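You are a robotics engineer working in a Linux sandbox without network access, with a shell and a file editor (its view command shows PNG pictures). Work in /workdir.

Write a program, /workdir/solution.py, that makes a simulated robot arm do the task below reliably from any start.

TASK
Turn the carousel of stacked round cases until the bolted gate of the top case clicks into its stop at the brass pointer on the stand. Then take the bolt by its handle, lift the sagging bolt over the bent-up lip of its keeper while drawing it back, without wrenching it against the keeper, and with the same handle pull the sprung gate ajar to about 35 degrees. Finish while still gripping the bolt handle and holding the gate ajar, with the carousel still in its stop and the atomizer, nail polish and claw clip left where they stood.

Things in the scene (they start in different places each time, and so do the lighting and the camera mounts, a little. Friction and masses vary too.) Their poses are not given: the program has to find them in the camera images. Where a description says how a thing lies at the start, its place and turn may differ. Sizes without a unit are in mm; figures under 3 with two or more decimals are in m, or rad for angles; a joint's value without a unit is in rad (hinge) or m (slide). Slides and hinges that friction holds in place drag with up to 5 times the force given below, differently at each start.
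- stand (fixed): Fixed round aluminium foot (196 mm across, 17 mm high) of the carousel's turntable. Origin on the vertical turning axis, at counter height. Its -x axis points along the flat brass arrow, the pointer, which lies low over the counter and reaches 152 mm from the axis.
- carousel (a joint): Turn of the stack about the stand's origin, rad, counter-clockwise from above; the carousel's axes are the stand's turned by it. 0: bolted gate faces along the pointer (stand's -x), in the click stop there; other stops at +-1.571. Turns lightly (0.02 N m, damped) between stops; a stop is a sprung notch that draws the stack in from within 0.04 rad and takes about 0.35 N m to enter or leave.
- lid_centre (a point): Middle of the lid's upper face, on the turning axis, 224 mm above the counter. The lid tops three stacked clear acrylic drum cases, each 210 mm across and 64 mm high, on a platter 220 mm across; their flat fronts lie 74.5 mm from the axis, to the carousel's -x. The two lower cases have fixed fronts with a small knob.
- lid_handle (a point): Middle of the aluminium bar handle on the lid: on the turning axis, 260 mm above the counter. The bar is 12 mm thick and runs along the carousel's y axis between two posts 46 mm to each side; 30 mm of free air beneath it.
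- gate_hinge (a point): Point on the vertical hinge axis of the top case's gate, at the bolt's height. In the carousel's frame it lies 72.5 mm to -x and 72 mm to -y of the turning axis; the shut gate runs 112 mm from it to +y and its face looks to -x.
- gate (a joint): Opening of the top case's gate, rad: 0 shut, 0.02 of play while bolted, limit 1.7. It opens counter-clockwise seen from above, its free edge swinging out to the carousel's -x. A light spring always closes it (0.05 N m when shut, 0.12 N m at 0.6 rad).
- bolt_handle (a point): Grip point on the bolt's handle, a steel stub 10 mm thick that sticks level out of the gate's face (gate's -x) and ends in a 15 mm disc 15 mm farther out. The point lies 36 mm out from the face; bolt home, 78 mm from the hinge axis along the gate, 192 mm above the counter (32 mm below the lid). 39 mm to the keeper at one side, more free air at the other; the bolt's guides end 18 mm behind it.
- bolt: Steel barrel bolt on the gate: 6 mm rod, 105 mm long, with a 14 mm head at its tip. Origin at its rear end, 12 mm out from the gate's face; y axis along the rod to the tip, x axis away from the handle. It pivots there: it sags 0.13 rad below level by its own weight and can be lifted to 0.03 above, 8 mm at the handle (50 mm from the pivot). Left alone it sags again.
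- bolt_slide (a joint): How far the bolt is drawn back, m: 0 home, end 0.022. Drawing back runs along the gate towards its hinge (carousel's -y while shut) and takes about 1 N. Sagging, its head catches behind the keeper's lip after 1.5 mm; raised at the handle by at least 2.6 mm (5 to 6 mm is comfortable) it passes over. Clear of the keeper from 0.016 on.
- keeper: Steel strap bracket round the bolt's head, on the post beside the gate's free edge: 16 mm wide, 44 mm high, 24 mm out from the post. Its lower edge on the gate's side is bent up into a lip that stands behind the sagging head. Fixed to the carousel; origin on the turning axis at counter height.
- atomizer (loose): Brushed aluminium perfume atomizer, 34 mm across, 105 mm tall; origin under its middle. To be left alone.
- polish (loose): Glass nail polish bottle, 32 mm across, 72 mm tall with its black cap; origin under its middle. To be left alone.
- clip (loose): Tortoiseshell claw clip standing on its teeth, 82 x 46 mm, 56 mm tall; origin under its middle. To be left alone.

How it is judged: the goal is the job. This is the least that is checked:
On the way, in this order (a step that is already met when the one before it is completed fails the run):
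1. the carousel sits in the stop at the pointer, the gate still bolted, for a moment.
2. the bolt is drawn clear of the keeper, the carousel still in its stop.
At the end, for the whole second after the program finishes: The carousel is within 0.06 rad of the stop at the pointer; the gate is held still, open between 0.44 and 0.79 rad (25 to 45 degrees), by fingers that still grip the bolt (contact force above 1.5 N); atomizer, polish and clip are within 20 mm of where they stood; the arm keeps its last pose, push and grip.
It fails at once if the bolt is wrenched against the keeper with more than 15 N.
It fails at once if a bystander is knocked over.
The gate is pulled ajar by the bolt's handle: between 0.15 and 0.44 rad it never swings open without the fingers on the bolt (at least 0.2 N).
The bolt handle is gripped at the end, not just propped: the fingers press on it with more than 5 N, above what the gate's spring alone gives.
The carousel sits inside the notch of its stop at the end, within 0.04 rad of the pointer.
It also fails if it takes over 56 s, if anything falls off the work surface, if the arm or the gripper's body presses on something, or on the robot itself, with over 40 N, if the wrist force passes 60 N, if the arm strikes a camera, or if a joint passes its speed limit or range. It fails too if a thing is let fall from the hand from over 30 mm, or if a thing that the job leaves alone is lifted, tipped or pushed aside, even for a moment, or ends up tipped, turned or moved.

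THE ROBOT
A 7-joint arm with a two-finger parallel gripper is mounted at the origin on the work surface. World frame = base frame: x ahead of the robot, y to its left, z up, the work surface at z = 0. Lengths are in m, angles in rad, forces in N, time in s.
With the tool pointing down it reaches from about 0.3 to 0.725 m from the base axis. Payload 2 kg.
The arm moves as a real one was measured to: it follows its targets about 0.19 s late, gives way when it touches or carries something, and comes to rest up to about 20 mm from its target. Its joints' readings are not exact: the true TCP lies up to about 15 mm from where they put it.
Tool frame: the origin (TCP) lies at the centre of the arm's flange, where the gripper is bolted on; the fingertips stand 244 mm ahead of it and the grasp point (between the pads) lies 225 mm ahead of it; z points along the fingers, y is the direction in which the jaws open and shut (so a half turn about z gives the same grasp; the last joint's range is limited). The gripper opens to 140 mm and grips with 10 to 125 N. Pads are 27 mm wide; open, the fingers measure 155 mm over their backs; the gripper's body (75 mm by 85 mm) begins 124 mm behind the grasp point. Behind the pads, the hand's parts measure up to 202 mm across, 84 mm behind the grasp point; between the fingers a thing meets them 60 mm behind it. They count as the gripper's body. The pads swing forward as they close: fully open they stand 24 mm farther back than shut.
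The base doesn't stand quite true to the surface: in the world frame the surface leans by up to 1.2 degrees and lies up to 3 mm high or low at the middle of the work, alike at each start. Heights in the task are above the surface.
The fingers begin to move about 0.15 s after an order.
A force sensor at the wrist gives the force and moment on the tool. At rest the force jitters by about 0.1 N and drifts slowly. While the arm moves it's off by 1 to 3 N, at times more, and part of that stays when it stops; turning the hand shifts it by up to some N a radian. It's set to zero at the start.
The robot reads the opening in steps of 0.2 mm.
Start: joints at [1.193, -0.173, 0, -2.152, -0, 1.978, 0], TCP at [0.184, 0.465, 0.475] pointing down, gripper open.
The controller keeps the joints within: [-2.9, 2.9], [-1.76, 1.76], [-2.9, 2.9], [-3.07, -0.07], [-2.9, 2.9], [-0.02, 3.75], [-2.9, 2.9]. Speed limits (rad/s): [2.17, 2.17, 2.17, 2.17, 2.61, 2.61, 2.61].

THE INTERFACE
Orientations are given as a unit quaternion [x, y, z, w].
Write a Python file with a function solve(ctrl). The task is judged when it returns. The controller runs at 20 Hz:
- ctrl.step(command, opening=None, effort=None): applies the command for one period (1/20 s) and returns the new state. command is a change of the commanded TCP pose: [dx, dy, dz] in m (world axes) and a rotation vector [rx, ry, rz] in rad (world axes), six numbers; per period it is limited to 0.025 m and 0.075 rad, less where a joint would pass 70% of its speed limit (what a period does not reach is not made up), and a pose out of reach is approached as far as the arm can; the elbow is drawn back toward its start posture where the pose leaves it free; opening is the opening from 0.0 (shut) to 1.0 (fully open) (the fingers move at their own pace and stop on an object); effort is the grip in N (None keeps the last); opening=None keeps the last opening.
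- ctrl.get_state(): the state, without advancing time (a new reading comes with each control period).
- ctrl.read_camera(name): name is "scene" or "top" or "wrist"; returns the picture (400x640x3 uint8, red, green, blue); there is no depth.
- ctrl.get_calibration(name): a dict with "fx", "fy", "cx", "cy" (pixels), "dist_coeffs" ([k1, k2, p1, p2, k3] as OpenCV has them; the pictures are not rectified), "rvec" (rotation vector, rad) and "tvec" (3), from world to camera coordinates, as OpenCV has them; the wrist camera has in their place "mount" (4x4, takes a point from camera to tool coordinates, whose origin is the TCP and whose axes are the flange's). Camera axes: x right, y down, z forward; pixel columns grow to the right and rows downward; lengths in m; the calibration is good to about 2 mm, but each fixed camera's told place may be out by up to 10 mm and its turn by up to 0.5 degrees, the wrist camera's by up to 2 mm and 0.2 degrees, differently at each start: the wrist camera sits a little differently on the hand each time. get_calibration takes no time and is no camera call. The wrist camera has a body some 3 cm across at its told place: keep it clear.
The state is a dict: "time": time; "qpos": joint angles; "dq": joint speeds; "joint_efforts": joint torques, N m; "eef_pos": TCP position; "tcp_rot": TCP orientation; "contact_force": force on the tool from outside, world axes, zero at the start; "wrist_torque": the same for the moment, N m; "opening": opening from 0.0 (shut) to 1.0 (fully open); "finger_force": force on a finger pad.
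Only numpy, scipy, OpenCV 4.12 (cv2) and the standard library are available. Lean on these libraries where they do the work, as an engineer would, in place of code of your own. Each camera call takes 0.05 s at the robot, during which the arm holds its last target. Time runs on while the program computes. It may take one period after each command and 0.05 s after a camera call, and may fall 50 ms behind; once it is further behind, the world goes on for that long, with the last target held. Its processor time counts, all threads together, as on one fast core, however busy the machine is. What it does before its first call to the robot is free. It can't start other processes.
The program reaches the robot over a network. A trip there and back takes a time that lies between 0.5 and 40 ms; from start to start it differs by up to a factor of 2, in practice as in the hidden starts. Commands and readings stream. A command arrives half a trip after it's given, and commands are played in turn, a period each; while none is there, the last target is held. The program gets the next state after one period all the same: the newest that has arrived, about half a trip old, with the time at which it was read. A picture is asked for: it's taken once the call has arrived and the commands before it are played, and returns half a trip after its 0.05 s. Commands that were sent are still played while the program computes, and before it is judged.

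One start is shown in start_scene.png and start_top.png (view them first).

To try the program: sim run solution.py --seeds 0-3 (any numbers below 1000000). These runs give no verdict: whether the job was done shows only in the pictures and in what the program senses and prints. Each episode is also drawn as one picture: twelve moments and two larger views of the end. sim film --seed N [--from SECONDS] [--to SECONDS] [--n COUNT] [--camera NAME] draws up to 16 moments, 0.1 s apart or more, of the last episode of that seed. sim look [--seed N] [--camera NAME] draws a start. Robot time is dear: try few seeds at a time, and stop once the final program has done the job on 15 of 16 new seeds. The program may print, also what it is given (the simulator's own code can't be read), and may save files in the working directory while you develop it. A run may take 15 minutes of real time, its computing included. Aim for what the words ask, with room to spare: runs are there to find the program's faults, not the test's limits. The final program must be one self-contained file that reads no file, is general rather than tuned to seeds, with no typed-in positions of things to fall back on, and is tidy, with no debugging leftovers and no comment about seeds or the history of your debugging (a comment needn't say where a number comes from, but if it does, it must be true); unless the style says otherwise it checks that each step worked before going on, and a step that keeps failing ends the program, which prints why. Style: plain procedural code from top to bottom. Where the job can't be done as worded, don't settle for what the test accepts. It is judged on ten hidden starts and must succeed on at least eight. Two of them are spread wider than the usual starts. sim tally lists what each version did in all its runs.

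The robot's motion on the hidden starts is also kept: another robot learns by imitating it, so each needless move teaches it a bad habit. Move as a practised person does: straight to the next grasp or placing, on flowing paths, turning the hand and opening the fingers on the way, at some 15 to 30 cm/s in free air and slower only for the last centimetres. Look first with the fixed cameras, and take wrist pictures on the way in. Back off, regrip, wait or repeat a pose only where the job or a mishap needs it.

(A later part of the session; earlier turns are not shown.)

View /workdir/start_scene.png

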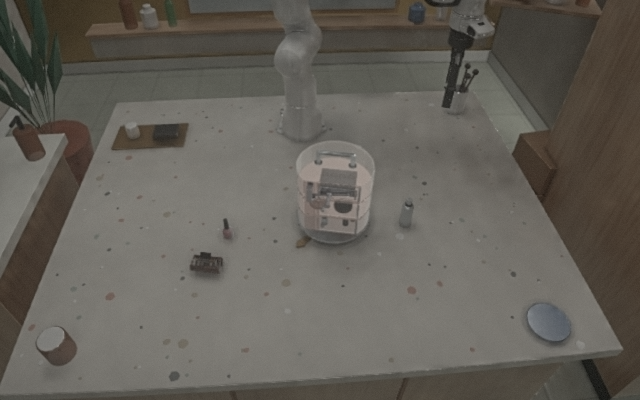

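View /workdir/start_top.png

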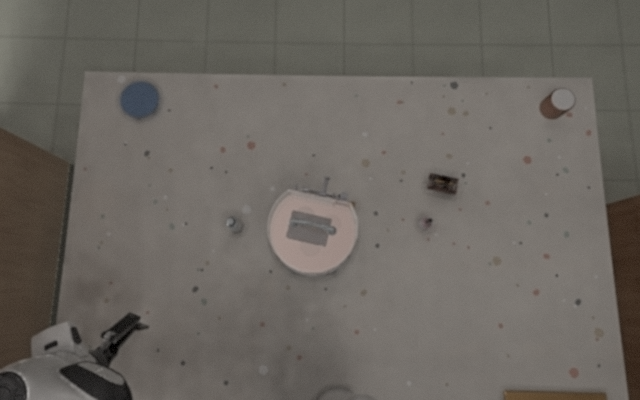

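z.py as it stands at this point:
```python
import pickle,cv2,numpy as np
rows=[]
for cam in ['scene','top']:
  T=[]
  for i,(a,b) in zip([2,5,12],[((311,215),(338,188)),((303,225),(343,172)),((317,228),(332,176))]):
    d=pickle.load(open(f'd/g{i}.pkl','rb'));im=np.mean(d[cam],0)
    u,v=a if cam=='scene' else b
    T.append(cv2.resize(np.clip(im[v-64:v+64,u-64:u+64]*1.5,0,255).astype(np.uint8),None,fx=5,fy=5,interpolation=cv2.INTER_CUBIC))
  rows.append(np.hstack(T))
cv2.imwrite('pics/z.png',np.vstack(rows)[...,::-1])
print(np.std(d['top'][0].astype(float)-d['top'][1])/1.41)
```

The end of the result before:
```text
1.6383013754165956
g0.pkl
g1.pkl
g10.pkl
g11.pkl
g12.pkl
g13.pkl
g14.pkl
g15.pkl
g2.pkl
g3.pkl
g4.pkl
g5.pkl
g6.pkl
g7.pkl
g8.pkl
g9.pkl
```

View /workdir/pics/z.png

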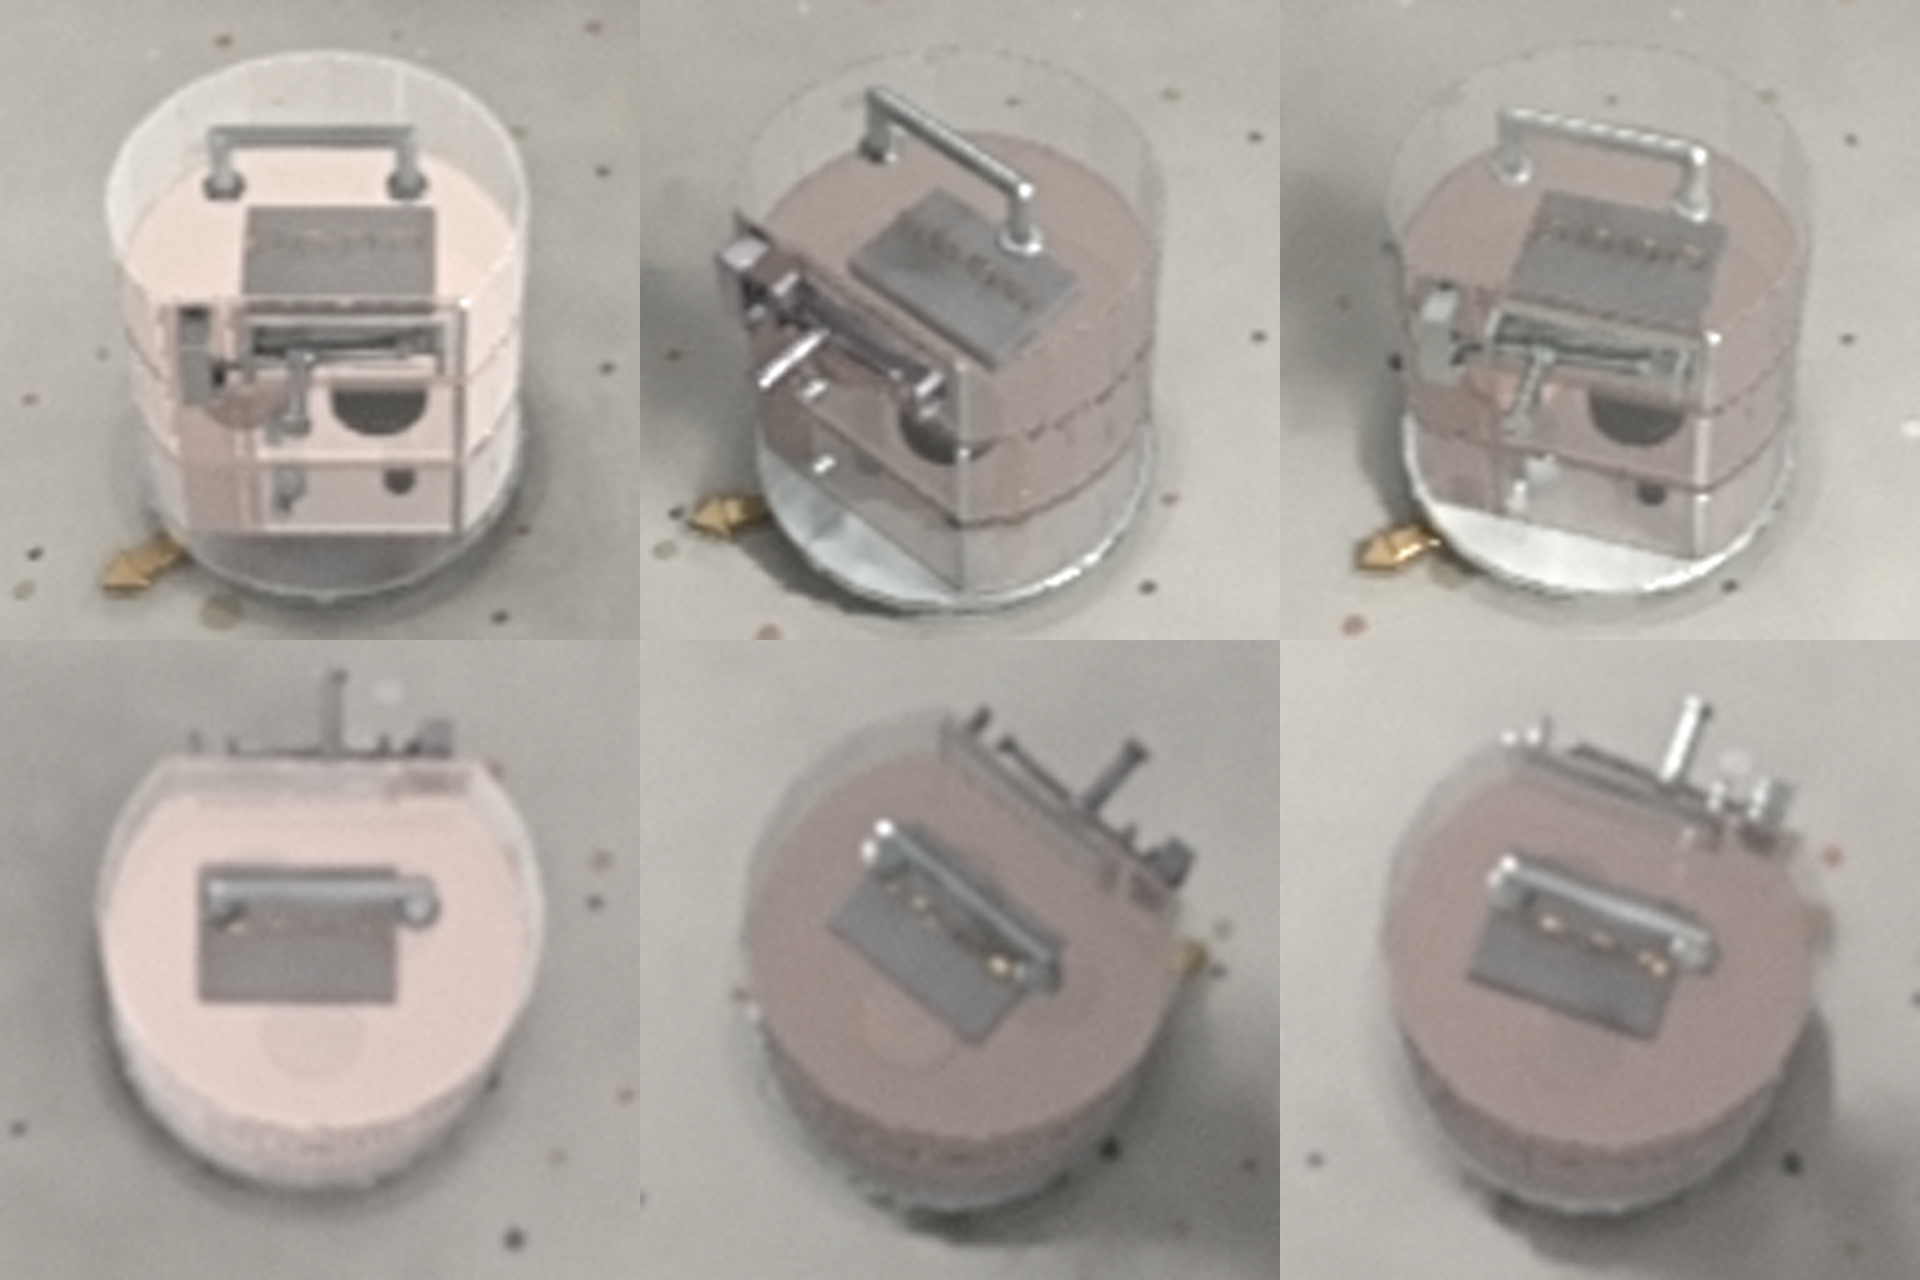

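```bash
cd /workdir; cat > z.py <<'E'
import pickle,cv2,numpy as np
rows=[]
for cam in ['scene','top']:
 for mode in (0,1):
  if cam=='top' and mode: continue
  T=[]
  for i in [2,5,6,12,14]:
    d=pickle.load(open(f'd/g{i}.pkl','rb'));im=cv2.GaussianBlur(d[cam][0].astype(np.float32),(0,0),.8)
    L=np.log(im+5);c=L[...,0]-L[...,1] if mode==0 else L[...,1]-L[...,2]
    c-=np.median(c[150:330,150:500])
    u,v=(315,220) if cam=='scene' else (330,185)
    T.append(cv2.resize(cv2.applyColorMap(np.clip(c[v-64:v+64,u-64:u+64]*(1000 if mode==0 else 600)+50,0,255).astype(np.uint8),cv2.COLORMAP_TURBO),None,fx=3,fy=3,interpolation=0))
    print(cam,mode,i,np.percentile(c[v-64:v+64,u-64:u+64],[50,85,95,99.8]).round(3))
  rows.append(np.hstack(T))
cv2.imwrite('pics/z.png',np.vstack(rows))
E
python3 z.py
```

View /workdir/pics/z.png

```text
scene 0 2 [0.003 0.044 0.06  0.117]
scene 0 5 [0.001 0.046 0.059 0.1  ]
scene 0 6 [0.003 0.044 0.058 0.088]
scene 0 12 [0.001 0.037 0.058 0.12 ]
scene 0 14 [0.001 0.036 0.054 0.09 ]
scene 1 2 [-0.001  0.002  0.006  0.185]
scene 1 5 [-0.001  0.002  0.004  0.186]
scene 1 6 [-0.     0.003  0.005  0.144]
scene 1 12 [-0.001  0.002  0.004  0.178]
scene 1 14 [-0.002  0.001  0.004  0.126]
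top 0 2 [0.    0.057 0.068 0.072]
top 0 5 [0.001 0.067 0.078 0.083]
top 0 6 [0.003 0.061 0.072 0.078]
top 0 12 [-0.     0.066  0.077  0.081]
top 0 14 [0.001 0.069 0.079 0.09 ]
```

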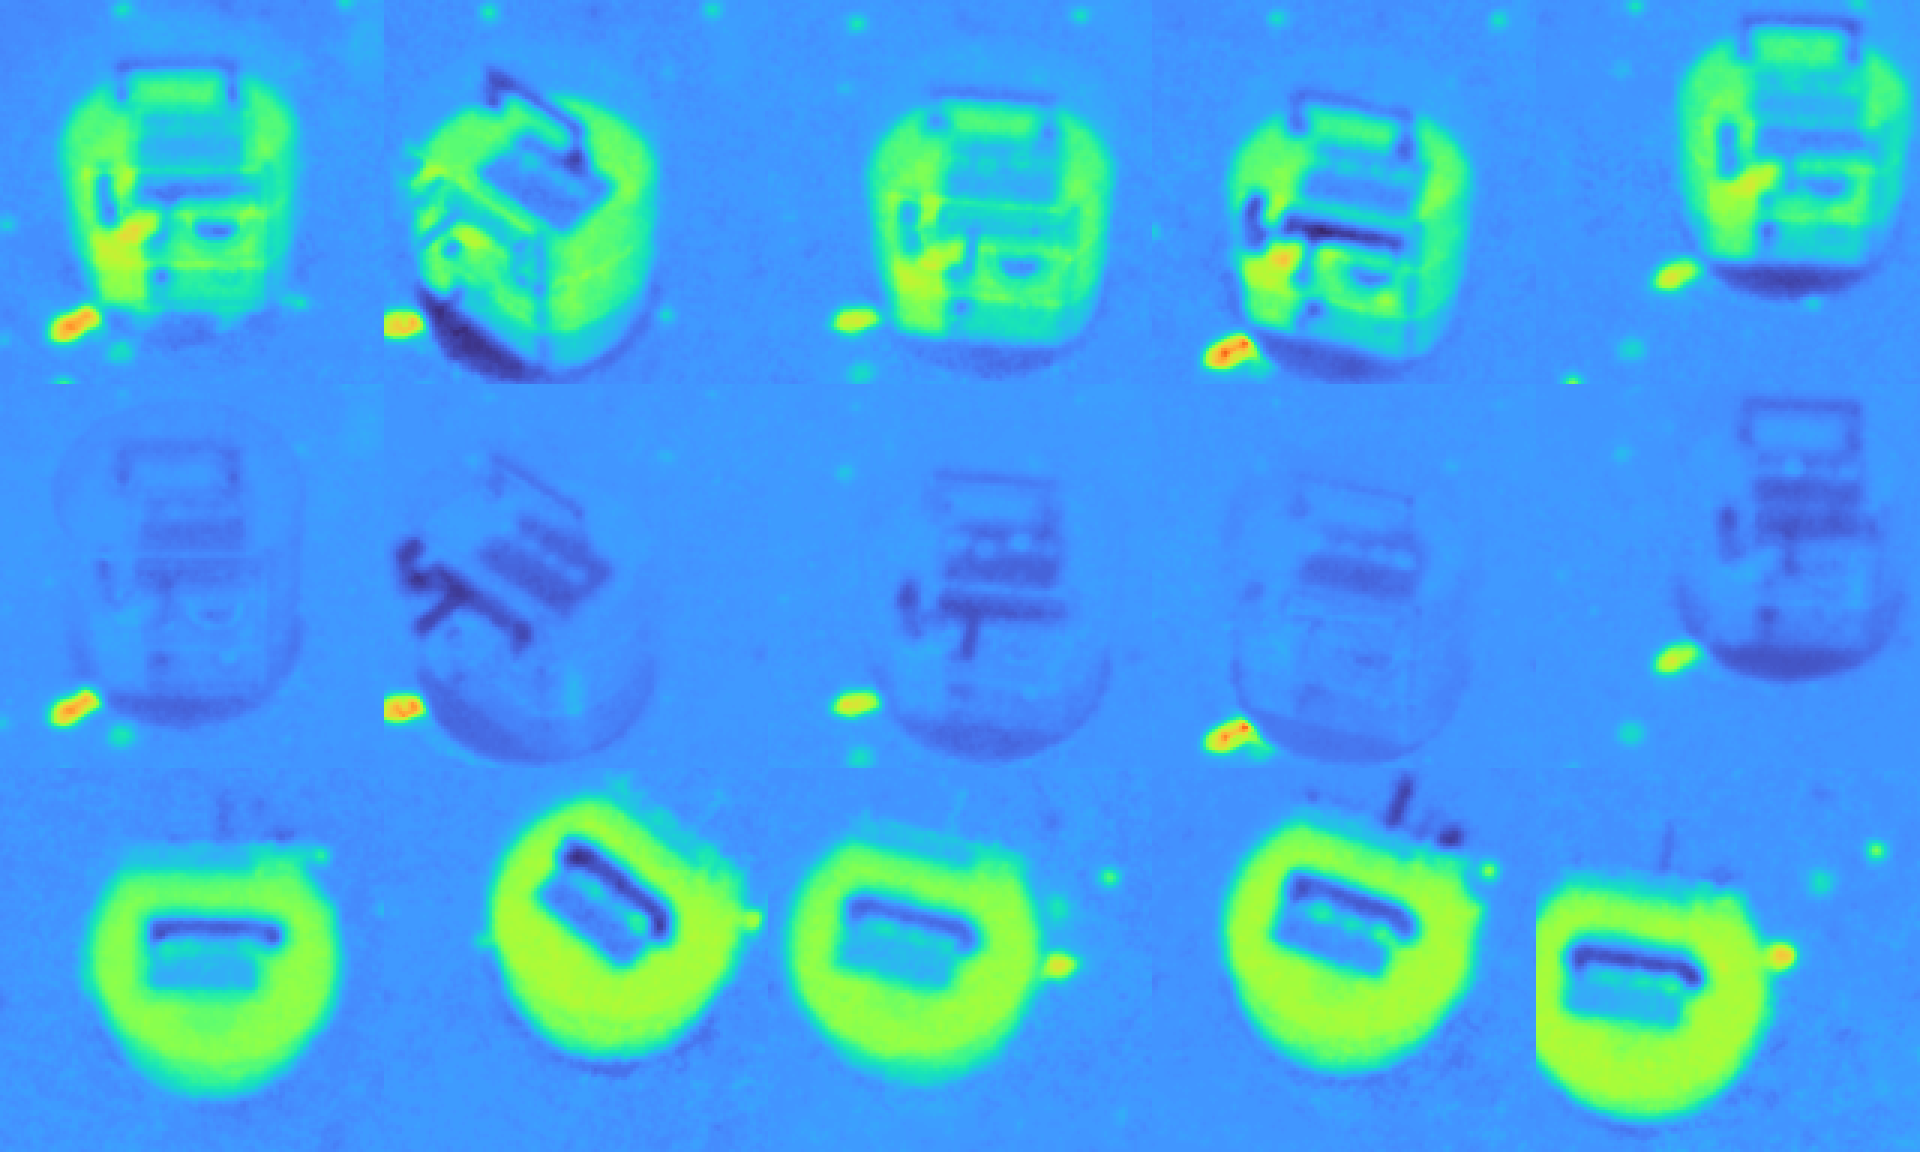

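```bash
cd /workdir; cat > lib.py <<'E'
import numpy as np, cv2, pickle, os
from scipy.spatial.transform import Rotation as Rot
from scipy.optimize import least_squares
def make_view(img,cal,state=None):
    K=np.array([[cal['fx'],0,cal['cx']],[0,cal['fy'],cal['cy']],[0,0,1]])
    if 'mount' in cal:
        Rt=Rot.from_quat(state['tcp_rot']).as_matrix();M=np.array(cal['mount'])
        R=Rt@M[:3,:3];p=state['eef_pos']+Rt@M[:3,3]
    else:
        R=Rot.from_rotvec(cal['rvec']).as_matrix().T;p=-R@cal['tvec']
    L=np.log(cv2.GaussianBlur(img.astype(np.float32),(0,0),.8)+5)
    pink=L[...,0]-L[...,1];yel=L[...,1]-L[...,2]
    return dict(K=K,D=np.array(cal['dist_coeffs']),R=R,p=p,img=img,grey=L.mean(2),pink=pink-np.median(pink[::4,::4]),yellow=yel-np.median(yel[::4,::4]))
def project(v,P):
    P=np.asarray(P,float);c=(P-v['p'])@v['R'];n=c[...,:2]/c[...,2:]
    n=n*(1+v['D'][0]*(n**2).sum(-1,keepdims=True))
    return n*v['K'][0,0]+v['K'][:2,2]
def unproject(v,uv,z):
    n=cv2.undistortPoints(np.asarray(uv,float).reshape(-1,1,2),v['K'],v['D'])[:,0]
    r=np.c_[n,np.ones(len(n))]@v['R'].T
    return v['p']+r*((z-v['p'][2])/r[:,2:])
def place(pose,P):
    return Rot.from_euler('z',pose[3]).apply(P)+pose[:3]
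def dshape(r,f,z,n=40):
    a=np.linspace(-1,1,n)*np.arccos(-f/r)
    return np.c_[r*np.cos(a),r*np.sin(a),np.full(n,z)]
def coarse(v):
    xs=np.arange(.25,.9,.002);ys=np.arange(-.4,.4,.002)
    G=np.stack(np.meshgrid(xs,ys,[.163],indexing='ij'),-1)[:,:,0]
    m=cv2.remap(v['pink'],project(v,G).astype(np.float32),None,1);m-=np.median(m)
    mask=cv2.morphologyEx((m>.04).astype(np.uint8),cv2.MORPH_OPEN,np.ones((3,3)))
    c=max(cv2.findContours(mask,cv2.RETR_EXTERNAL,cv2.CHAIN_APPROX_NONE)[0],key=cv2.contourArea)
    full=cv2.drawContours(np.zeros_like(mask),[c],0,1,-1)
    hole=G[(full>0)&(mask==0)][:,:2];cen=G[full>0].mean(0)
    w,e=np.linalg.eigh(np.cov(hole.T));d=e[:,0]*-np.sign(e[0,0])
    return np.array([cen[0]+.005,cen[1],0,np.arctan2(d[1],d[0])%(2*np.pi)])
E
cat > t.py <<'E'
from lib import *
for i in range(16):
    d=pickle.load(open(f'd/g{i}.pkl','rb'))
    p=coarse(make_view(d['top'][0],d['top_cal']));v=make_view(d['scene'][0],d['scene_cal'])
    a=np.radians(np.arange(-180,180));P=np.c_[p[0]+.132*np.cos(a),p[1]+.132*np.sin(a),a*0+.005]
    y=cv2.remap(v['yellow'],project(v,P)[None].astype(np.float32),None,1)[0]
    print(i,p.round(3),'gate',round(np.degrees(p[3])-180),'ptr',np.degrees(a[y.argmax()]).round(),y.max())
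E
python3 t.py
cat lib.py > ex1.py; cat >> ex1.py <<'E'
def down(yaw): return Rot.from_euler('z',yaw)*Rot.from_euler('x',np.pi)
def solve(ctrl):
    s=ctrl.get_state();log=[];pics=[]
    p=coarse(make_view(ctrl.read_camera('top'),ctrl.get_calibration('top')))
    cp=s['eef_pos'].copy();cR=Rot.from_quat(s['tcp_rot'])
    def go(P,R,T,w,op=None):
        nonlocal cp,cR
        p0,R0=cp.copy(),cR;rv=(R*R0.inv()).as_rotvec();n=int(T*20)
        for k in range(1,n+w+1):
            u=min(k/n,1);u=u*u*u*(10-15*u+6*u*u)
            a=p0+u*(P-p0);b=Rot.from_rotvec(rv*u)*R0
            s=ctrl.step(np.r_[a-cp,(b*cR.inv()).as_rotvec()],op);cp,cR=a,b
            log.append(dict(s,cp=cp,cq=cR.as_quat()))
        im=ctrl.read_camera('wrist');s=ctrl.get_state();pics.append((im,s))
        print(round(s['time'],2),((s['eef_pos']-cp)*1e3).round(1),((Rot.from_quat(s['tcp_rot'])*cR.inv()).as_rotvec()*1e3).round(1),s['contact_force'].round(2),s['wrist_torque'].round(3),s['qpos'].round(2))
    y=p[3]
    go(place(p,[0,0,.26+.225+.09]),down(y-np.pi/2),2.5,15,.35)
    go(place(p,[0,0,.26+.225+.03]),down(y-np.pi/2),.6,15)
    go(place(p,[-.11,.006,.26+.225+.03]),down(y-np.pi),1.6,15,.25)
    go(place(p,[-.11,.006,.192+.225+.07]),down(y-np.pi),.6,15)
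    go(place(p,[-.11,.006,.192+.225+.075]),down(y-np.pi),.6,10,0.07)
    go(place(p,[-.11,-.014,.192+.225+.075]),down(y-np.pi),1.5,10,0)
    pickle.dump(dict(log=log,pics=pics,p=p,cal=ctrl.get_calibration('wrist')),open('d/last.pkl','wb'))
E
for s in 2 5; do sim run ex1.py --seeds $s; mv d/last.pkl d/e$s.pkl; done
python3 -c "
from lib import *
T=[]
for s in (2,5):
    d=pickle.load(open(f'd/e{s}.pkl','rb'));T+=[x[0] for x in d['pics']]
cv2.imwrite('pics/z.png',np.vstack([np.hstack(T[i:i+3]) for i in range(0,12,3)])[...,::-1])"
```

View /workdir/pics/z.png

```text
0 [0.59  0.061 0.    2.788] gate -20 ptr -90.0 0.16670096
1 [0.541 0.076 0.    2.753] gate -22 ptr -61.0 0.19808389
2 [ 0.594 -0.005  0.     3.125] gate -1 ptr -61.0 0.157767
3 [0.463 0.118 0.    3.021] gate -7 ptr -40.0 0.18995643
4 [0.479 0.063 0.    2.781] gate -21 ptr -78.0 0.15558425
5 [ 0.609 -0.018  0.     2.298] gate -48 ptr -78.0 0.20424068
6 [0.603 0.048 0.    2.953] gate -11 ptr -80.0 0.1661007
7 [0.537 0.204 0.    2.88 ] gate -15 ptr -52.0 0.13274233
8 [0.501 0.139 0.    3.426] gate 16 ptr -42.0 0.1519706
9 [0.48  0.007 0.    3.318] gate 10 ptr -51.0 0.1490373
10 [0.522 0.053 0.    2.65 ] gate -28 ptr -75.0 0.13446455
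11 [0.495 0.029 0.    2.403] gate -42 ptr -77.0 0.17023462
12 [0.607 0.017 0.    2.867] gate -16 ptr -62.0 0.18390463
13 [0.584 0.165 0.    2.99 ] gate -9 ptr -45.0 0.22360703
14 [0.543 0.092 0.    3.044] gate -6 ptr -64.0 0.16041577
15 [0.52  0.124 0.    2.55 ] gate -34 ptr -85.0 0.20738494
seed 2: ran (13.12 s)
  peaks (forces smoothed over 0.04 s; joint_speed as a share of its limit): {'wrist_N': 17.36, 'joint_speed': 0.56}
  printed:
    3.37 [-2.4  1.3 -5.9] [  5.7  -7.9 -12.4] [ 0.41 -0.09  0.03] [-0.067 -0.008 -0.005] [ 0.4   0.1  -0.43 -1.6   0.05  1.7  -1.58]
    4.78 [ 2.8  1.5 -5.5] [ 15.7  23.2 -10.1] [0.87 0.09 0.3 ] [-0.094 -0.08   0.001] [ 0.25  0.12 -0.27 -1.71  0.05  1.81 -1.58]
    7.18 [-2.4  0.6 -4.4] [  7.4  -7.  133.4] [-0.88 -0.56  0.29] [-0.045  0.082 -0.016] [ 0.11  0.5  -0.19 -1.17  0.1   1.67 -0.18]
    8.59 [ 1.5  0.2 -3. ] [ 10.3  10.6 131.8] [-0.34 -0.75  0.04] [-0.052  0.051 -0.004] [ 0.06  0.51 -0.11 -1.21  0.07  1.71 -0.17]
    9.76 [ 1.6  0.3 -8.4] [ 10.8  11.4 132.2] [-0.53 -0.89  0.23] [-0.052  0.048 -0.001] [ 0.04  0.51 -0.08 -1.21  0.05  1.71 -0.16]
    11.82 [ 1.5 -1.6 -8.4] [ 15.   11.6 131.5] [-0.42 -0.91  0.29] [-0.058  0.051 -0.007] [ 0.03  0.51 -0.04 -1.21  0.03  1.71 -0.12]
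seed 2 drawn, picture: /workdir/pics/film_17_2.png
1 run
seed 5: ran (13.12 s)
  peaks (forces smoothed over 0.04 s; joint_speed as a share of its limit): {'wrist_N': 27.47, 'joint_speed': 0.51}
  printed:
    3.37 [-1.8  1.3 -5.6] [  7.5 -12.8  -8.7] [ 0.45 -0.21  0.06] [-0.098  0.043  0.004] [ 0.32  0.16 -0.39 -1.53  0.07  1.69 -0.78]
    4.78 [ 3.6  0.8 -4.7] [15.7 16.4 -2. ] [ 0.72 -0.48  0.42] [-0.142 -0.047  0.009] [ 0.19  0.17 -0.24 -1.65  0.06  1.8  -0.78]
    7.19 [-4.4  1.6 -3.7] [ 11.6   9.4 133. ] [ 1.54 -1.19 -0.05] [-0.075 -0.02  -0.065] [-0.    0.42 -0.2  -1.3   0.09  1.69  0.52]
    8.6 [ 1.7 -0.2 -3.1] [  9.1  10.4 131.6] [ 1.6  -0.74  0.13] [-0.036 -0.031 -0.078] [-0.06  0.43 -0.13 -1.34  0.06  1.75  0.54]
    9.76 [ 1.7 -0.2 -8.2] [  9.6  10.7 131.9] [ 1.6  -1.01  0.38] [-0.042 -0.039 -0.077] [-0.09  0.43 -0.09 -1.34  0.04  1.75  0.55]
    11.82 [-3.4  1.  -3.8] [  5.7  -8.1 132.8] [ 1.54 -1.03 -0.04] [-0.052  0.021 -0.065] [-0.1   0.45 -0.05 -1.29  0.03  1.75  0.58]
seed 5 drawn, picture: /workdir/pics/film_18_5.png
1 run
```

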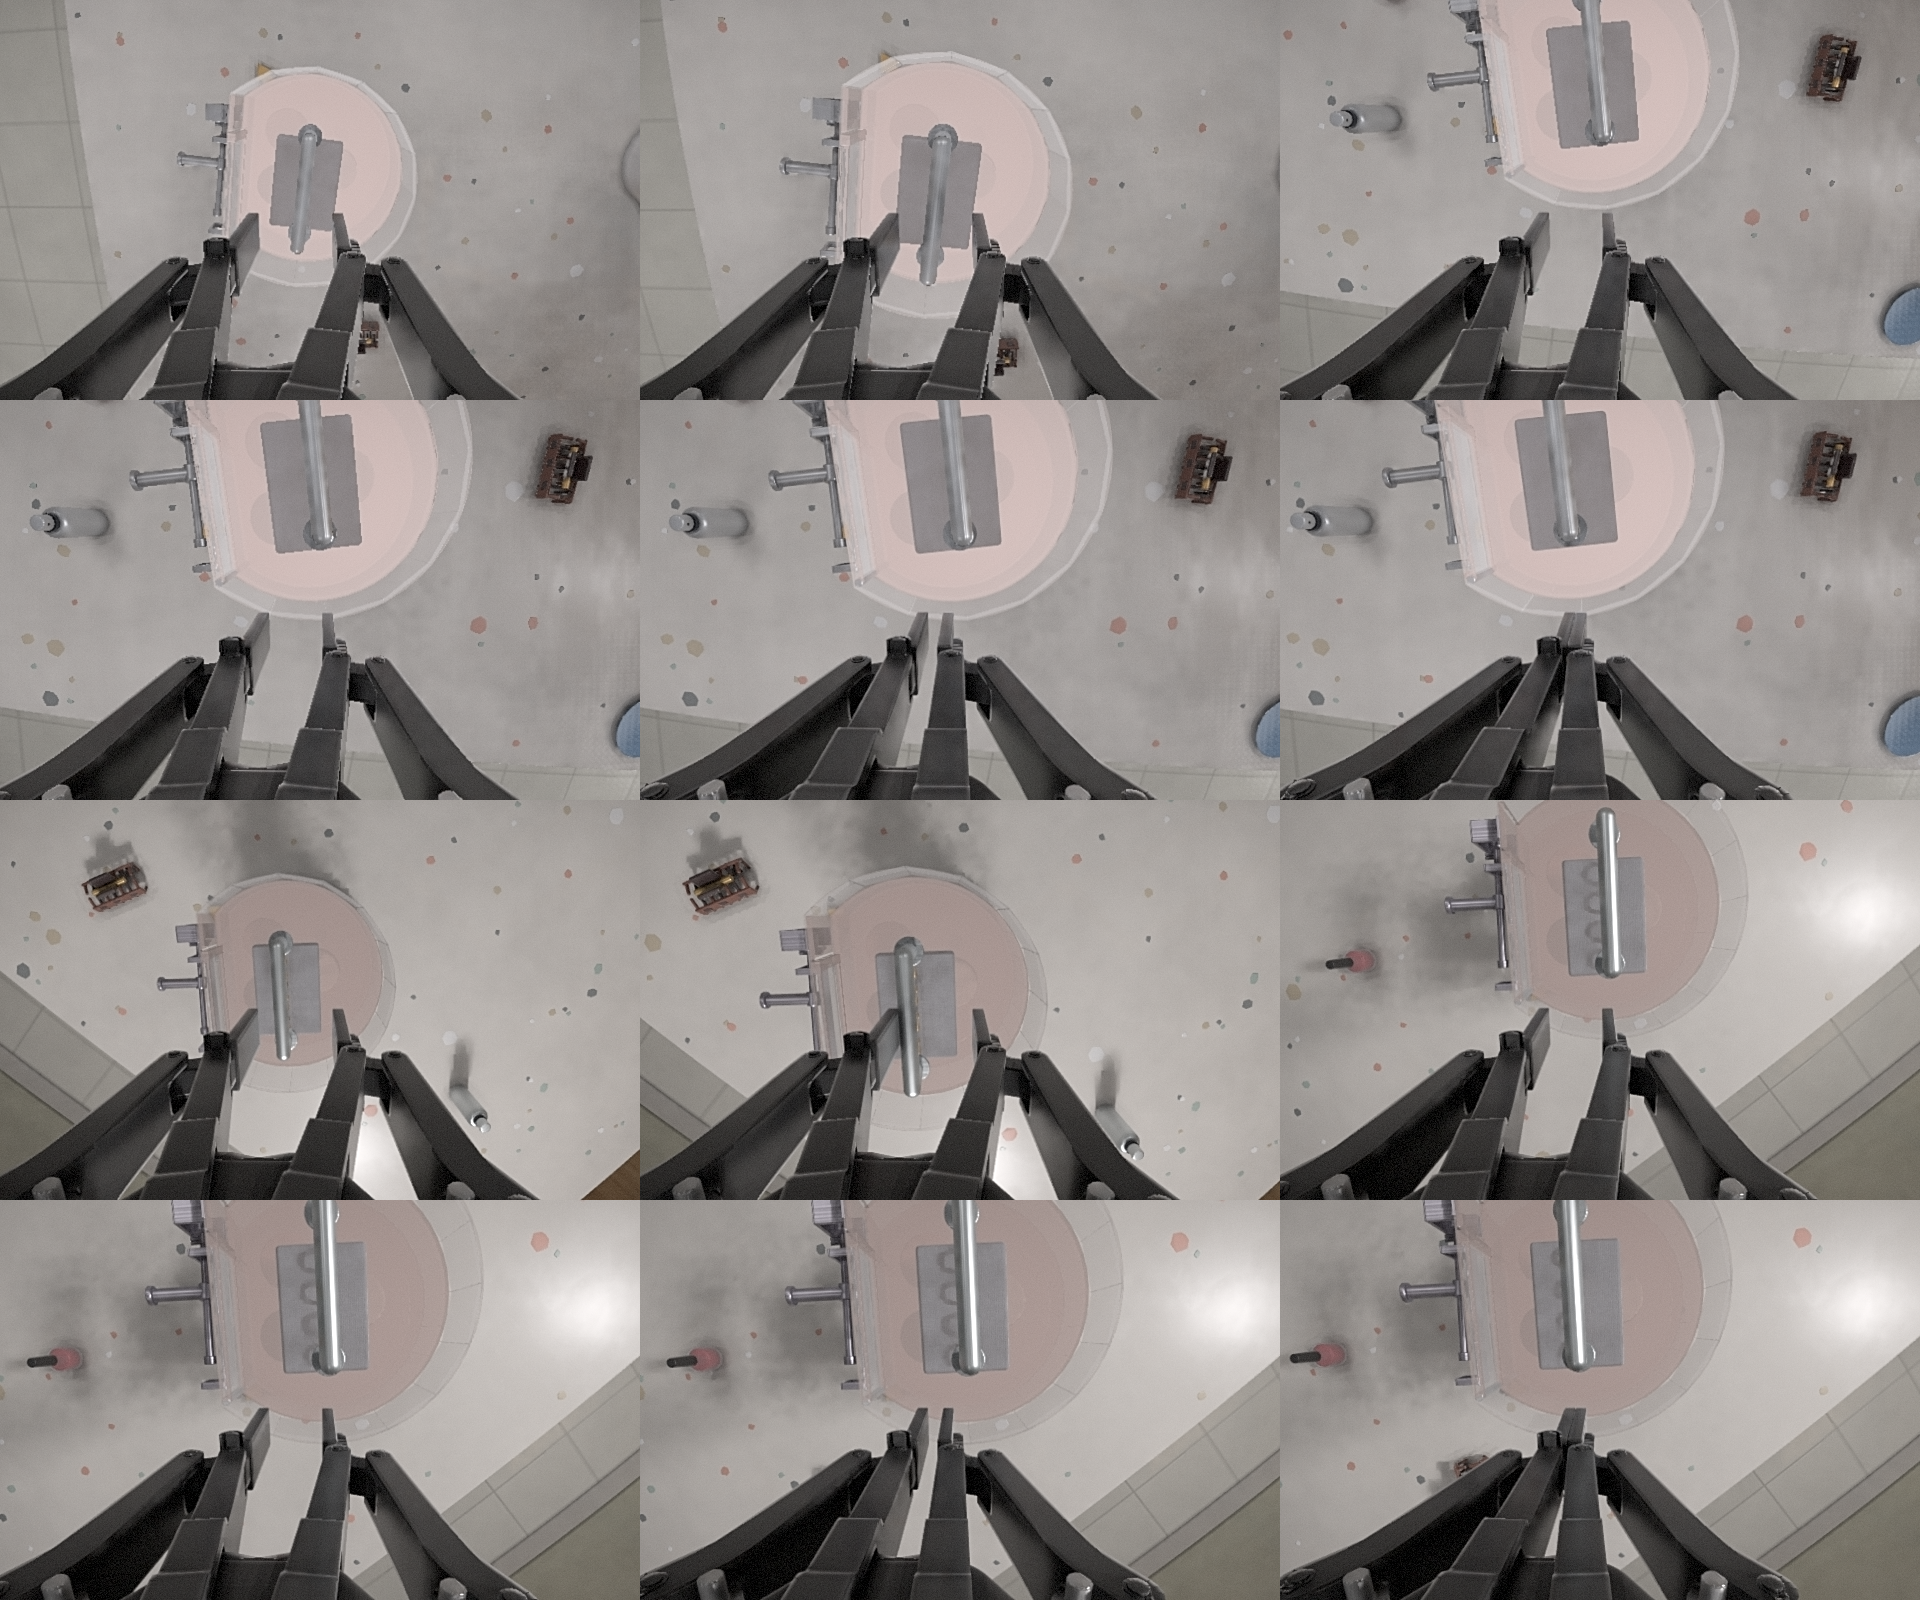

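```bash
cd /workdir; python3 -c "
from lib import *
T=[]
for s in (2,5):
    d=pickle.load(open(f'd/e{s}.pkl','rb'));im,st=d['pics'][1];v=make_view(im,d['cal'],st)
    c=cv2.applyColorMap(np.clip(v['pink']*1000+50,0,255).astype(np.uint8),cv2.COLORMAP_TURBO)[...,::-1]
    T.append(np.hstack([cv2.resize(x[40:320,110:440],None,fx=3,fy=3,interpolation=2) for x in (im,c)]))
cv2.imwrite('pics/z.png',np.vstack(T)[...,::-1])
np.set_printoptions(suppress=True,linewidth=200)
d=pickle.load(open(f'd/e2.pkl','rb'))
for s in d['log'][:70:3]+d['log'][135::3]:
    R=Rot.from_quat(s['tcp_rot']);C=Rot.from_quat(s['cq'])
    g=s['eef_pos']+R.apply([0,0,.225]);c=s['cp']+C.apply([0,0,.225])
    print(round(s['time'],2),(c*1e3).round(1),((g-c)*1e3).round(1),((R*C.inv()).as_rotvec()*1e3).round(),s['contact_force'].round(1),s['wrist_torque'].round(2),round(s['opening'],2))
"
```

View /workdir/pics/z.png

```text
0.11 [184.3 464.2 248.3] [-0.  0. -0.] [-0.  0. -0.] [-0.1 -0.2  0. ] [ 0. -0.  0.] 1.0
0.26 [186.1 462.1 248.7] [-1.8  2.1 -0.5] [-0.  0. -2.] [ 0.1 -0.1 -0.4] [ 0.01 -0.    0.  ] 0.94
0.41 [193.2 453.9 250.5] [-8.8 10.2 -2.3] [-0.  0. -9.] [-0.4  0.3 -0.3] [0.03 0.03 0.  ] 0.68
0.56 [208.  437.  254.1] [-19.6  25.1  -6.3] [ -0.   2. -26.] [-0.7  0.6 -0. ] [ 0.07  0.08 -0.  ] 0.41
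0.71 [231.1 410.5 259.9] [-30.3  43.2 -12. ] [  1.   6. -39.] [-0.6  1.2  0.2] [ 0.11  0.11 -0.01] 0.35
0.86 [262.3 374.8 267.6] [-37.8  58.8 -15.8] [  3.   7. -51.] [-0.1  0.9 -0.5] [0.12 0.07 0.  ] 0.35
1.01 [300.4 331.1 277.1] [-43.1  68.9 -17.1] [  3.   5. -61.] [-0.7  1.   0.3] [ 0.1   0.05 -0.  ] 0.35
1.16 [343.4 281.8 287.8] [-47.1  74.7 -17.1] [  4.   4. -70.] [-0.9  0.3  0.3] [0.06 0.03 0.  ] 0.35
1.31 [389.1 229.4 299.1] [-50.2  76.3 -17.7] [  9.   2. -75.] [-0.  -0.2  0.1] [ 0.03 -0.02  0.  ] 0.35
1.46 [434.7 177.1 310.5] [-54.1  73.3 -21. ] [ 16.   1. -76.] [ 0.6  0.5 -1.6] [-0.07 -0.    0.  ] 0.35
1.61 [477.8 127.8 321.2] [-56.8  68.5 -20.5] [ 30.  -2. -73.] [ 0.7 -0.1 -0.3] [-0.11 -0.02  0.  ] 0.35
1.76 [515.8  84.1 330.6] [-55.2  59.3 -16.7] [ 37. -11. -67.] [ 0.9 -1.3 -0.3] [-0.12  0.    0.  ] 0.35
1.91 [547.   48.4 338.4] [-49.   46.  -13.4] [ 30. -21. -59.] [-0.3 -1.   1.2] [-0.2  -0.02 -0.  ] 0.35
2.06 [570.1  21.9 344.1] [-40.6  34.8 -11. ] [ 27. -21. -51.] [ 0.7 -1.3 -0.6] [-0.19 -0.03  0.  ] 0.35
2.21 [584.9   5.  347.8] [-29.6  23.6  -8.9] [ 21. -20. -41.] [ 0.4  0.3 -0.1] [-0.19 -0.04 -0.  ] 0.35
2.36 [592.   -3.2 349.5] [-17.9  12.5  -7.5] [ 13. -17. -31.] [ 0.6 -0.3 -0.1] [-0.14 -0.05 -0.01] 0.35
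2.51 [593.8  -5.3 350. ] [-8.2  2.9 -6.8] [  4. -13. -23.] [ 0.7 -0.4 -0.1] [-0.15 -0.05 -0.  ] 0.35
2.66 [593.9  -5.3 350. ] [-3.  -0.7 -6.4] [ -2. -10. -19.] [ 0.1 -0.2 -0.2] [-0.1  -0.04  0.01] 0.35
2.81 [593.9  -5.3 350. ] [-1.6  0.4 -6.1] [ -3.  -9. -16.] [ 0.2 -0.1  0.2] [-0.04 -0.02  0.  ] 0.35
2.96 [593.9  -5.3 350. ] [-1.3  1.6 -5.5] [ -0.  -8. -14.] [-0.1  0.1 -0.2] [-0.04  0.    0.01] 0.35
3.11 [593.9  -5.3 350. ] [-1.   1.9 -5.5] [  2.  -8. -14.] [ 0.2 -0.2 -0.1] [-0.06 -0.   -0.01] 0.35
3.26 [593.9  -5.3 350. ] [-0.8  2.3 -5.7] [  4.  -8. -13.] [ 0.2 -0.2 -0.2] [-0.07 -0.    0.  ] 0.35
3.47 [593.9  -5.3 347.9] [-0.5  2.9 -3.8] [  7.  -8. -12.] [ 0.4 -0.3  0. ] [-0.08 -0.01 -0.  ] 0.35
3.62 [593.9  -5.3 329.2] [-0.4  3.3 14.4] [  8.  -7. -11.] [ 0.2 -0.3  0.7] [-0.08  0.01 -0.  ] 0.35
6.97 [703.8 -12.7 290. ] [-1.1  0.7 -4.1] [  0.  -7. 134.] [-0.6 -0.6  0. ] [-0.03  0.09 -0.  ] 0.25
7.12 [703.8 -12.7 290. ] [-0.9  1.9 -4.4] [  5.  -7. 134.] [-0.5 -0.6  0.1] [-0.04  0.08 -0.01] 0.25
7.33 [703.8 -12.7 287.1] [-0.8  2.9 -1.7] [ 10.  -7. 133.] [-0.9 -0.5 -0. ] [-0.05  0.08 -0.01] 0.25
7.48 [703.8 -12.7 276. ] [-0.9  3.   8.8] [ 11.  -6. 133.] [-0.9 -0.4  0.2] [-0.06  0.08 -0.02] 0.25
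7.63 [703.8 -12.7 264.9] [-1.6  2.9 15.1] [ 11.   1. 132.] [-0.7 -0.7  0.5] [-0.04  0.1  -0.01] 0.25
7.78 [703.8 -12.7 262. ] [-1.3  2.5  7.1] [ 10.   6. 132.] [-1.2 -0.3 -0.5] [-0.05  0.06 -0.01] 0.25
7.93 [703.8 -12.7 262. ] [-1.4  2.2 -1.1] [ 10.  10. 132.] [-0.6 -0.9 -0.5] [-0.05  0.04 -0.01] 0.25
8.08 [703.8 -12.7 262. ] [-1.4  2.4 -2.5] [ 10.  11. 132.] [-0.5 -0.5  0.6] [-0.05  0.05 -0.01] 0.25
8.23 [703.8 -12.7 262. ] [-1.1  2.4 -2.6] [ 10.  10. 132.] [-0.5 -0.6  0.4] [-0.05  0.05 -0.01] 0.25
8.38 [703.8 -12.7 262. ] [-1.   2.4 -2.8] [ 10.  10. 132.] [-0.6 -0.8  0.3] [-0.05  0.05 -0.01] 0.25
8.53 [703.8 -12.7 262. ] [-1.   2.4 -2.9] [ 10.  11. 132.] [-0.6 -0.5  0.4] [-0.05  0.05 -0.01] 0.25
8.74 [703.8 -12.7 262.5] [-1.   2.4 -3.6] [ 11.  11. 132.] [-0.3 -0.7  0. ] [-0.05  0.04 -0.  ] 0.25
8.89 [703.8 -12.7 264.5] [-1.   2.4 -5.7] [ 10.  11. 132.] [-0.4 -0.6  0.2] [-0.05  0.05 -0.  ] 0.07
9.04 [703.8 -12.7 266.5] [-1.   2.5 -7.8] [ 11.  11. 132.] [-0.2 -0.9  0.1] [-0.05  0.05 -0.01] 0.07
9.19 [703.8 -12.7 267. ] [-1.1  2.5 -8.4] [ 11.  11. 132.] [-0.3 -0.8  0.1] [-0.05  0.04 -0.  ] 0.07
9.34 [703.8 -12.7 267. ] [-1.1  2.5 -8.5] [ 11.  11. 132.] [-0.4 -0.7  0.1] [-0.06  0.05 -0.  ] 0.07
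9.49 [703.8 -12.7 267. ] [-1.1  2.5 -8.4] [ 11.  11. 132.] [-0.4 -0.8  0.1] [-0.05  0.05 -0.01] 0.07
9.64 [703.8 -12.7 267. ] [-1.1  2.5 -8.4] [ 11.  11. 132.] [-0.3 -0.8  0.4] [-0.05  0.04 -0.01] 0.07
9.86 [703.8 -12.6 267. ] [-1.1  2.5 -8.4] [ 11.  11. 132.] [-0.4 -0.8  0.1] [-0.05  0.03 -0.  ] 0.07
10.01 [703.8 -12.  267. ] [-1.1  1.9 -8.4] [ 11.  11. 132.] [-0.5 -0.8  0.2] [-0.05  0.05 -0.01] 0.0
10.16 [703.8 -10.2 267. ] [-1.2  0.6 -8.4] [ 11.  11. 132.] [-0.4 -0.8 -0. ] [-0.05  0.05 -0.01] 0.0
10.31 [703.8  -7.4 267. ] [-1.2 -0.8 -8.4] [ 11.  12. 132.] [-0.2 -1.  -0.2] [-0.05  0.05 -0.01] 0.0
10.46 [703.9  -3.9 267. ] [-1.2 -1.8 -8.4] [ 12.  12. 132.] [-0.5 -0.9 -0. ] [-0.05  0.04 -0.01] 0.0
10.61 [703.9  -0.2 267. ] [-1.3 -2.3 -8.4] [ 13.  12. 132.] [-0.5 -1.  -0.2] [-0.05  0.05 -0.02] 0.0
10.76 [704.    3.1 267. ] [-1.3 -2.2 -8.4] [ 14.  12. 132.] [-0.3 -0.5 -0.3] [-0.05  0.04 -0.01] 0.0
10.91 [704.    5.6 267. ] [-1.4 -1.5 -8.4] [ 15.  12. 132.] [-0.4 -1.1 -0.2] [-0.05  0.04 -0.01] 0.0
11.06 [704.    6.9 267. ] [-1.4 -0.3 -8.4] [ 16.  12. 132.] [-0.4 -0.9 -0.1] [-0.05  0.04 -0.  ] 0.0
11.21 [704.    7.3 267. ] [-1.3  0.8 -8.4] [ 16.  11. 131.] [-0.3 -0.9  0.2] [-0.05  0.04 -0.01] 0.0
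11.36 [704.    7.3 267. ] [-1.3  1.4 -8.4] [ 16.  11. 131.] [-0.6 -0.9  0.1] [-0.06  0.04 -0.01] 0.0
11.51 [704.    7.3 267. ] [-1.3  1.4 -8.3] [ 16.  11. 131.] [-0.6 -0.8  0.3] [-0.06  0.05 -0.01] 0.0
11.66 [704.    7.3 267. ] [-1.3  1.5 -8.4] [ 15.  12. 131.] [-0.6 -0.8  0.3] [-0.06  0.05 -0.01] 0.0
```

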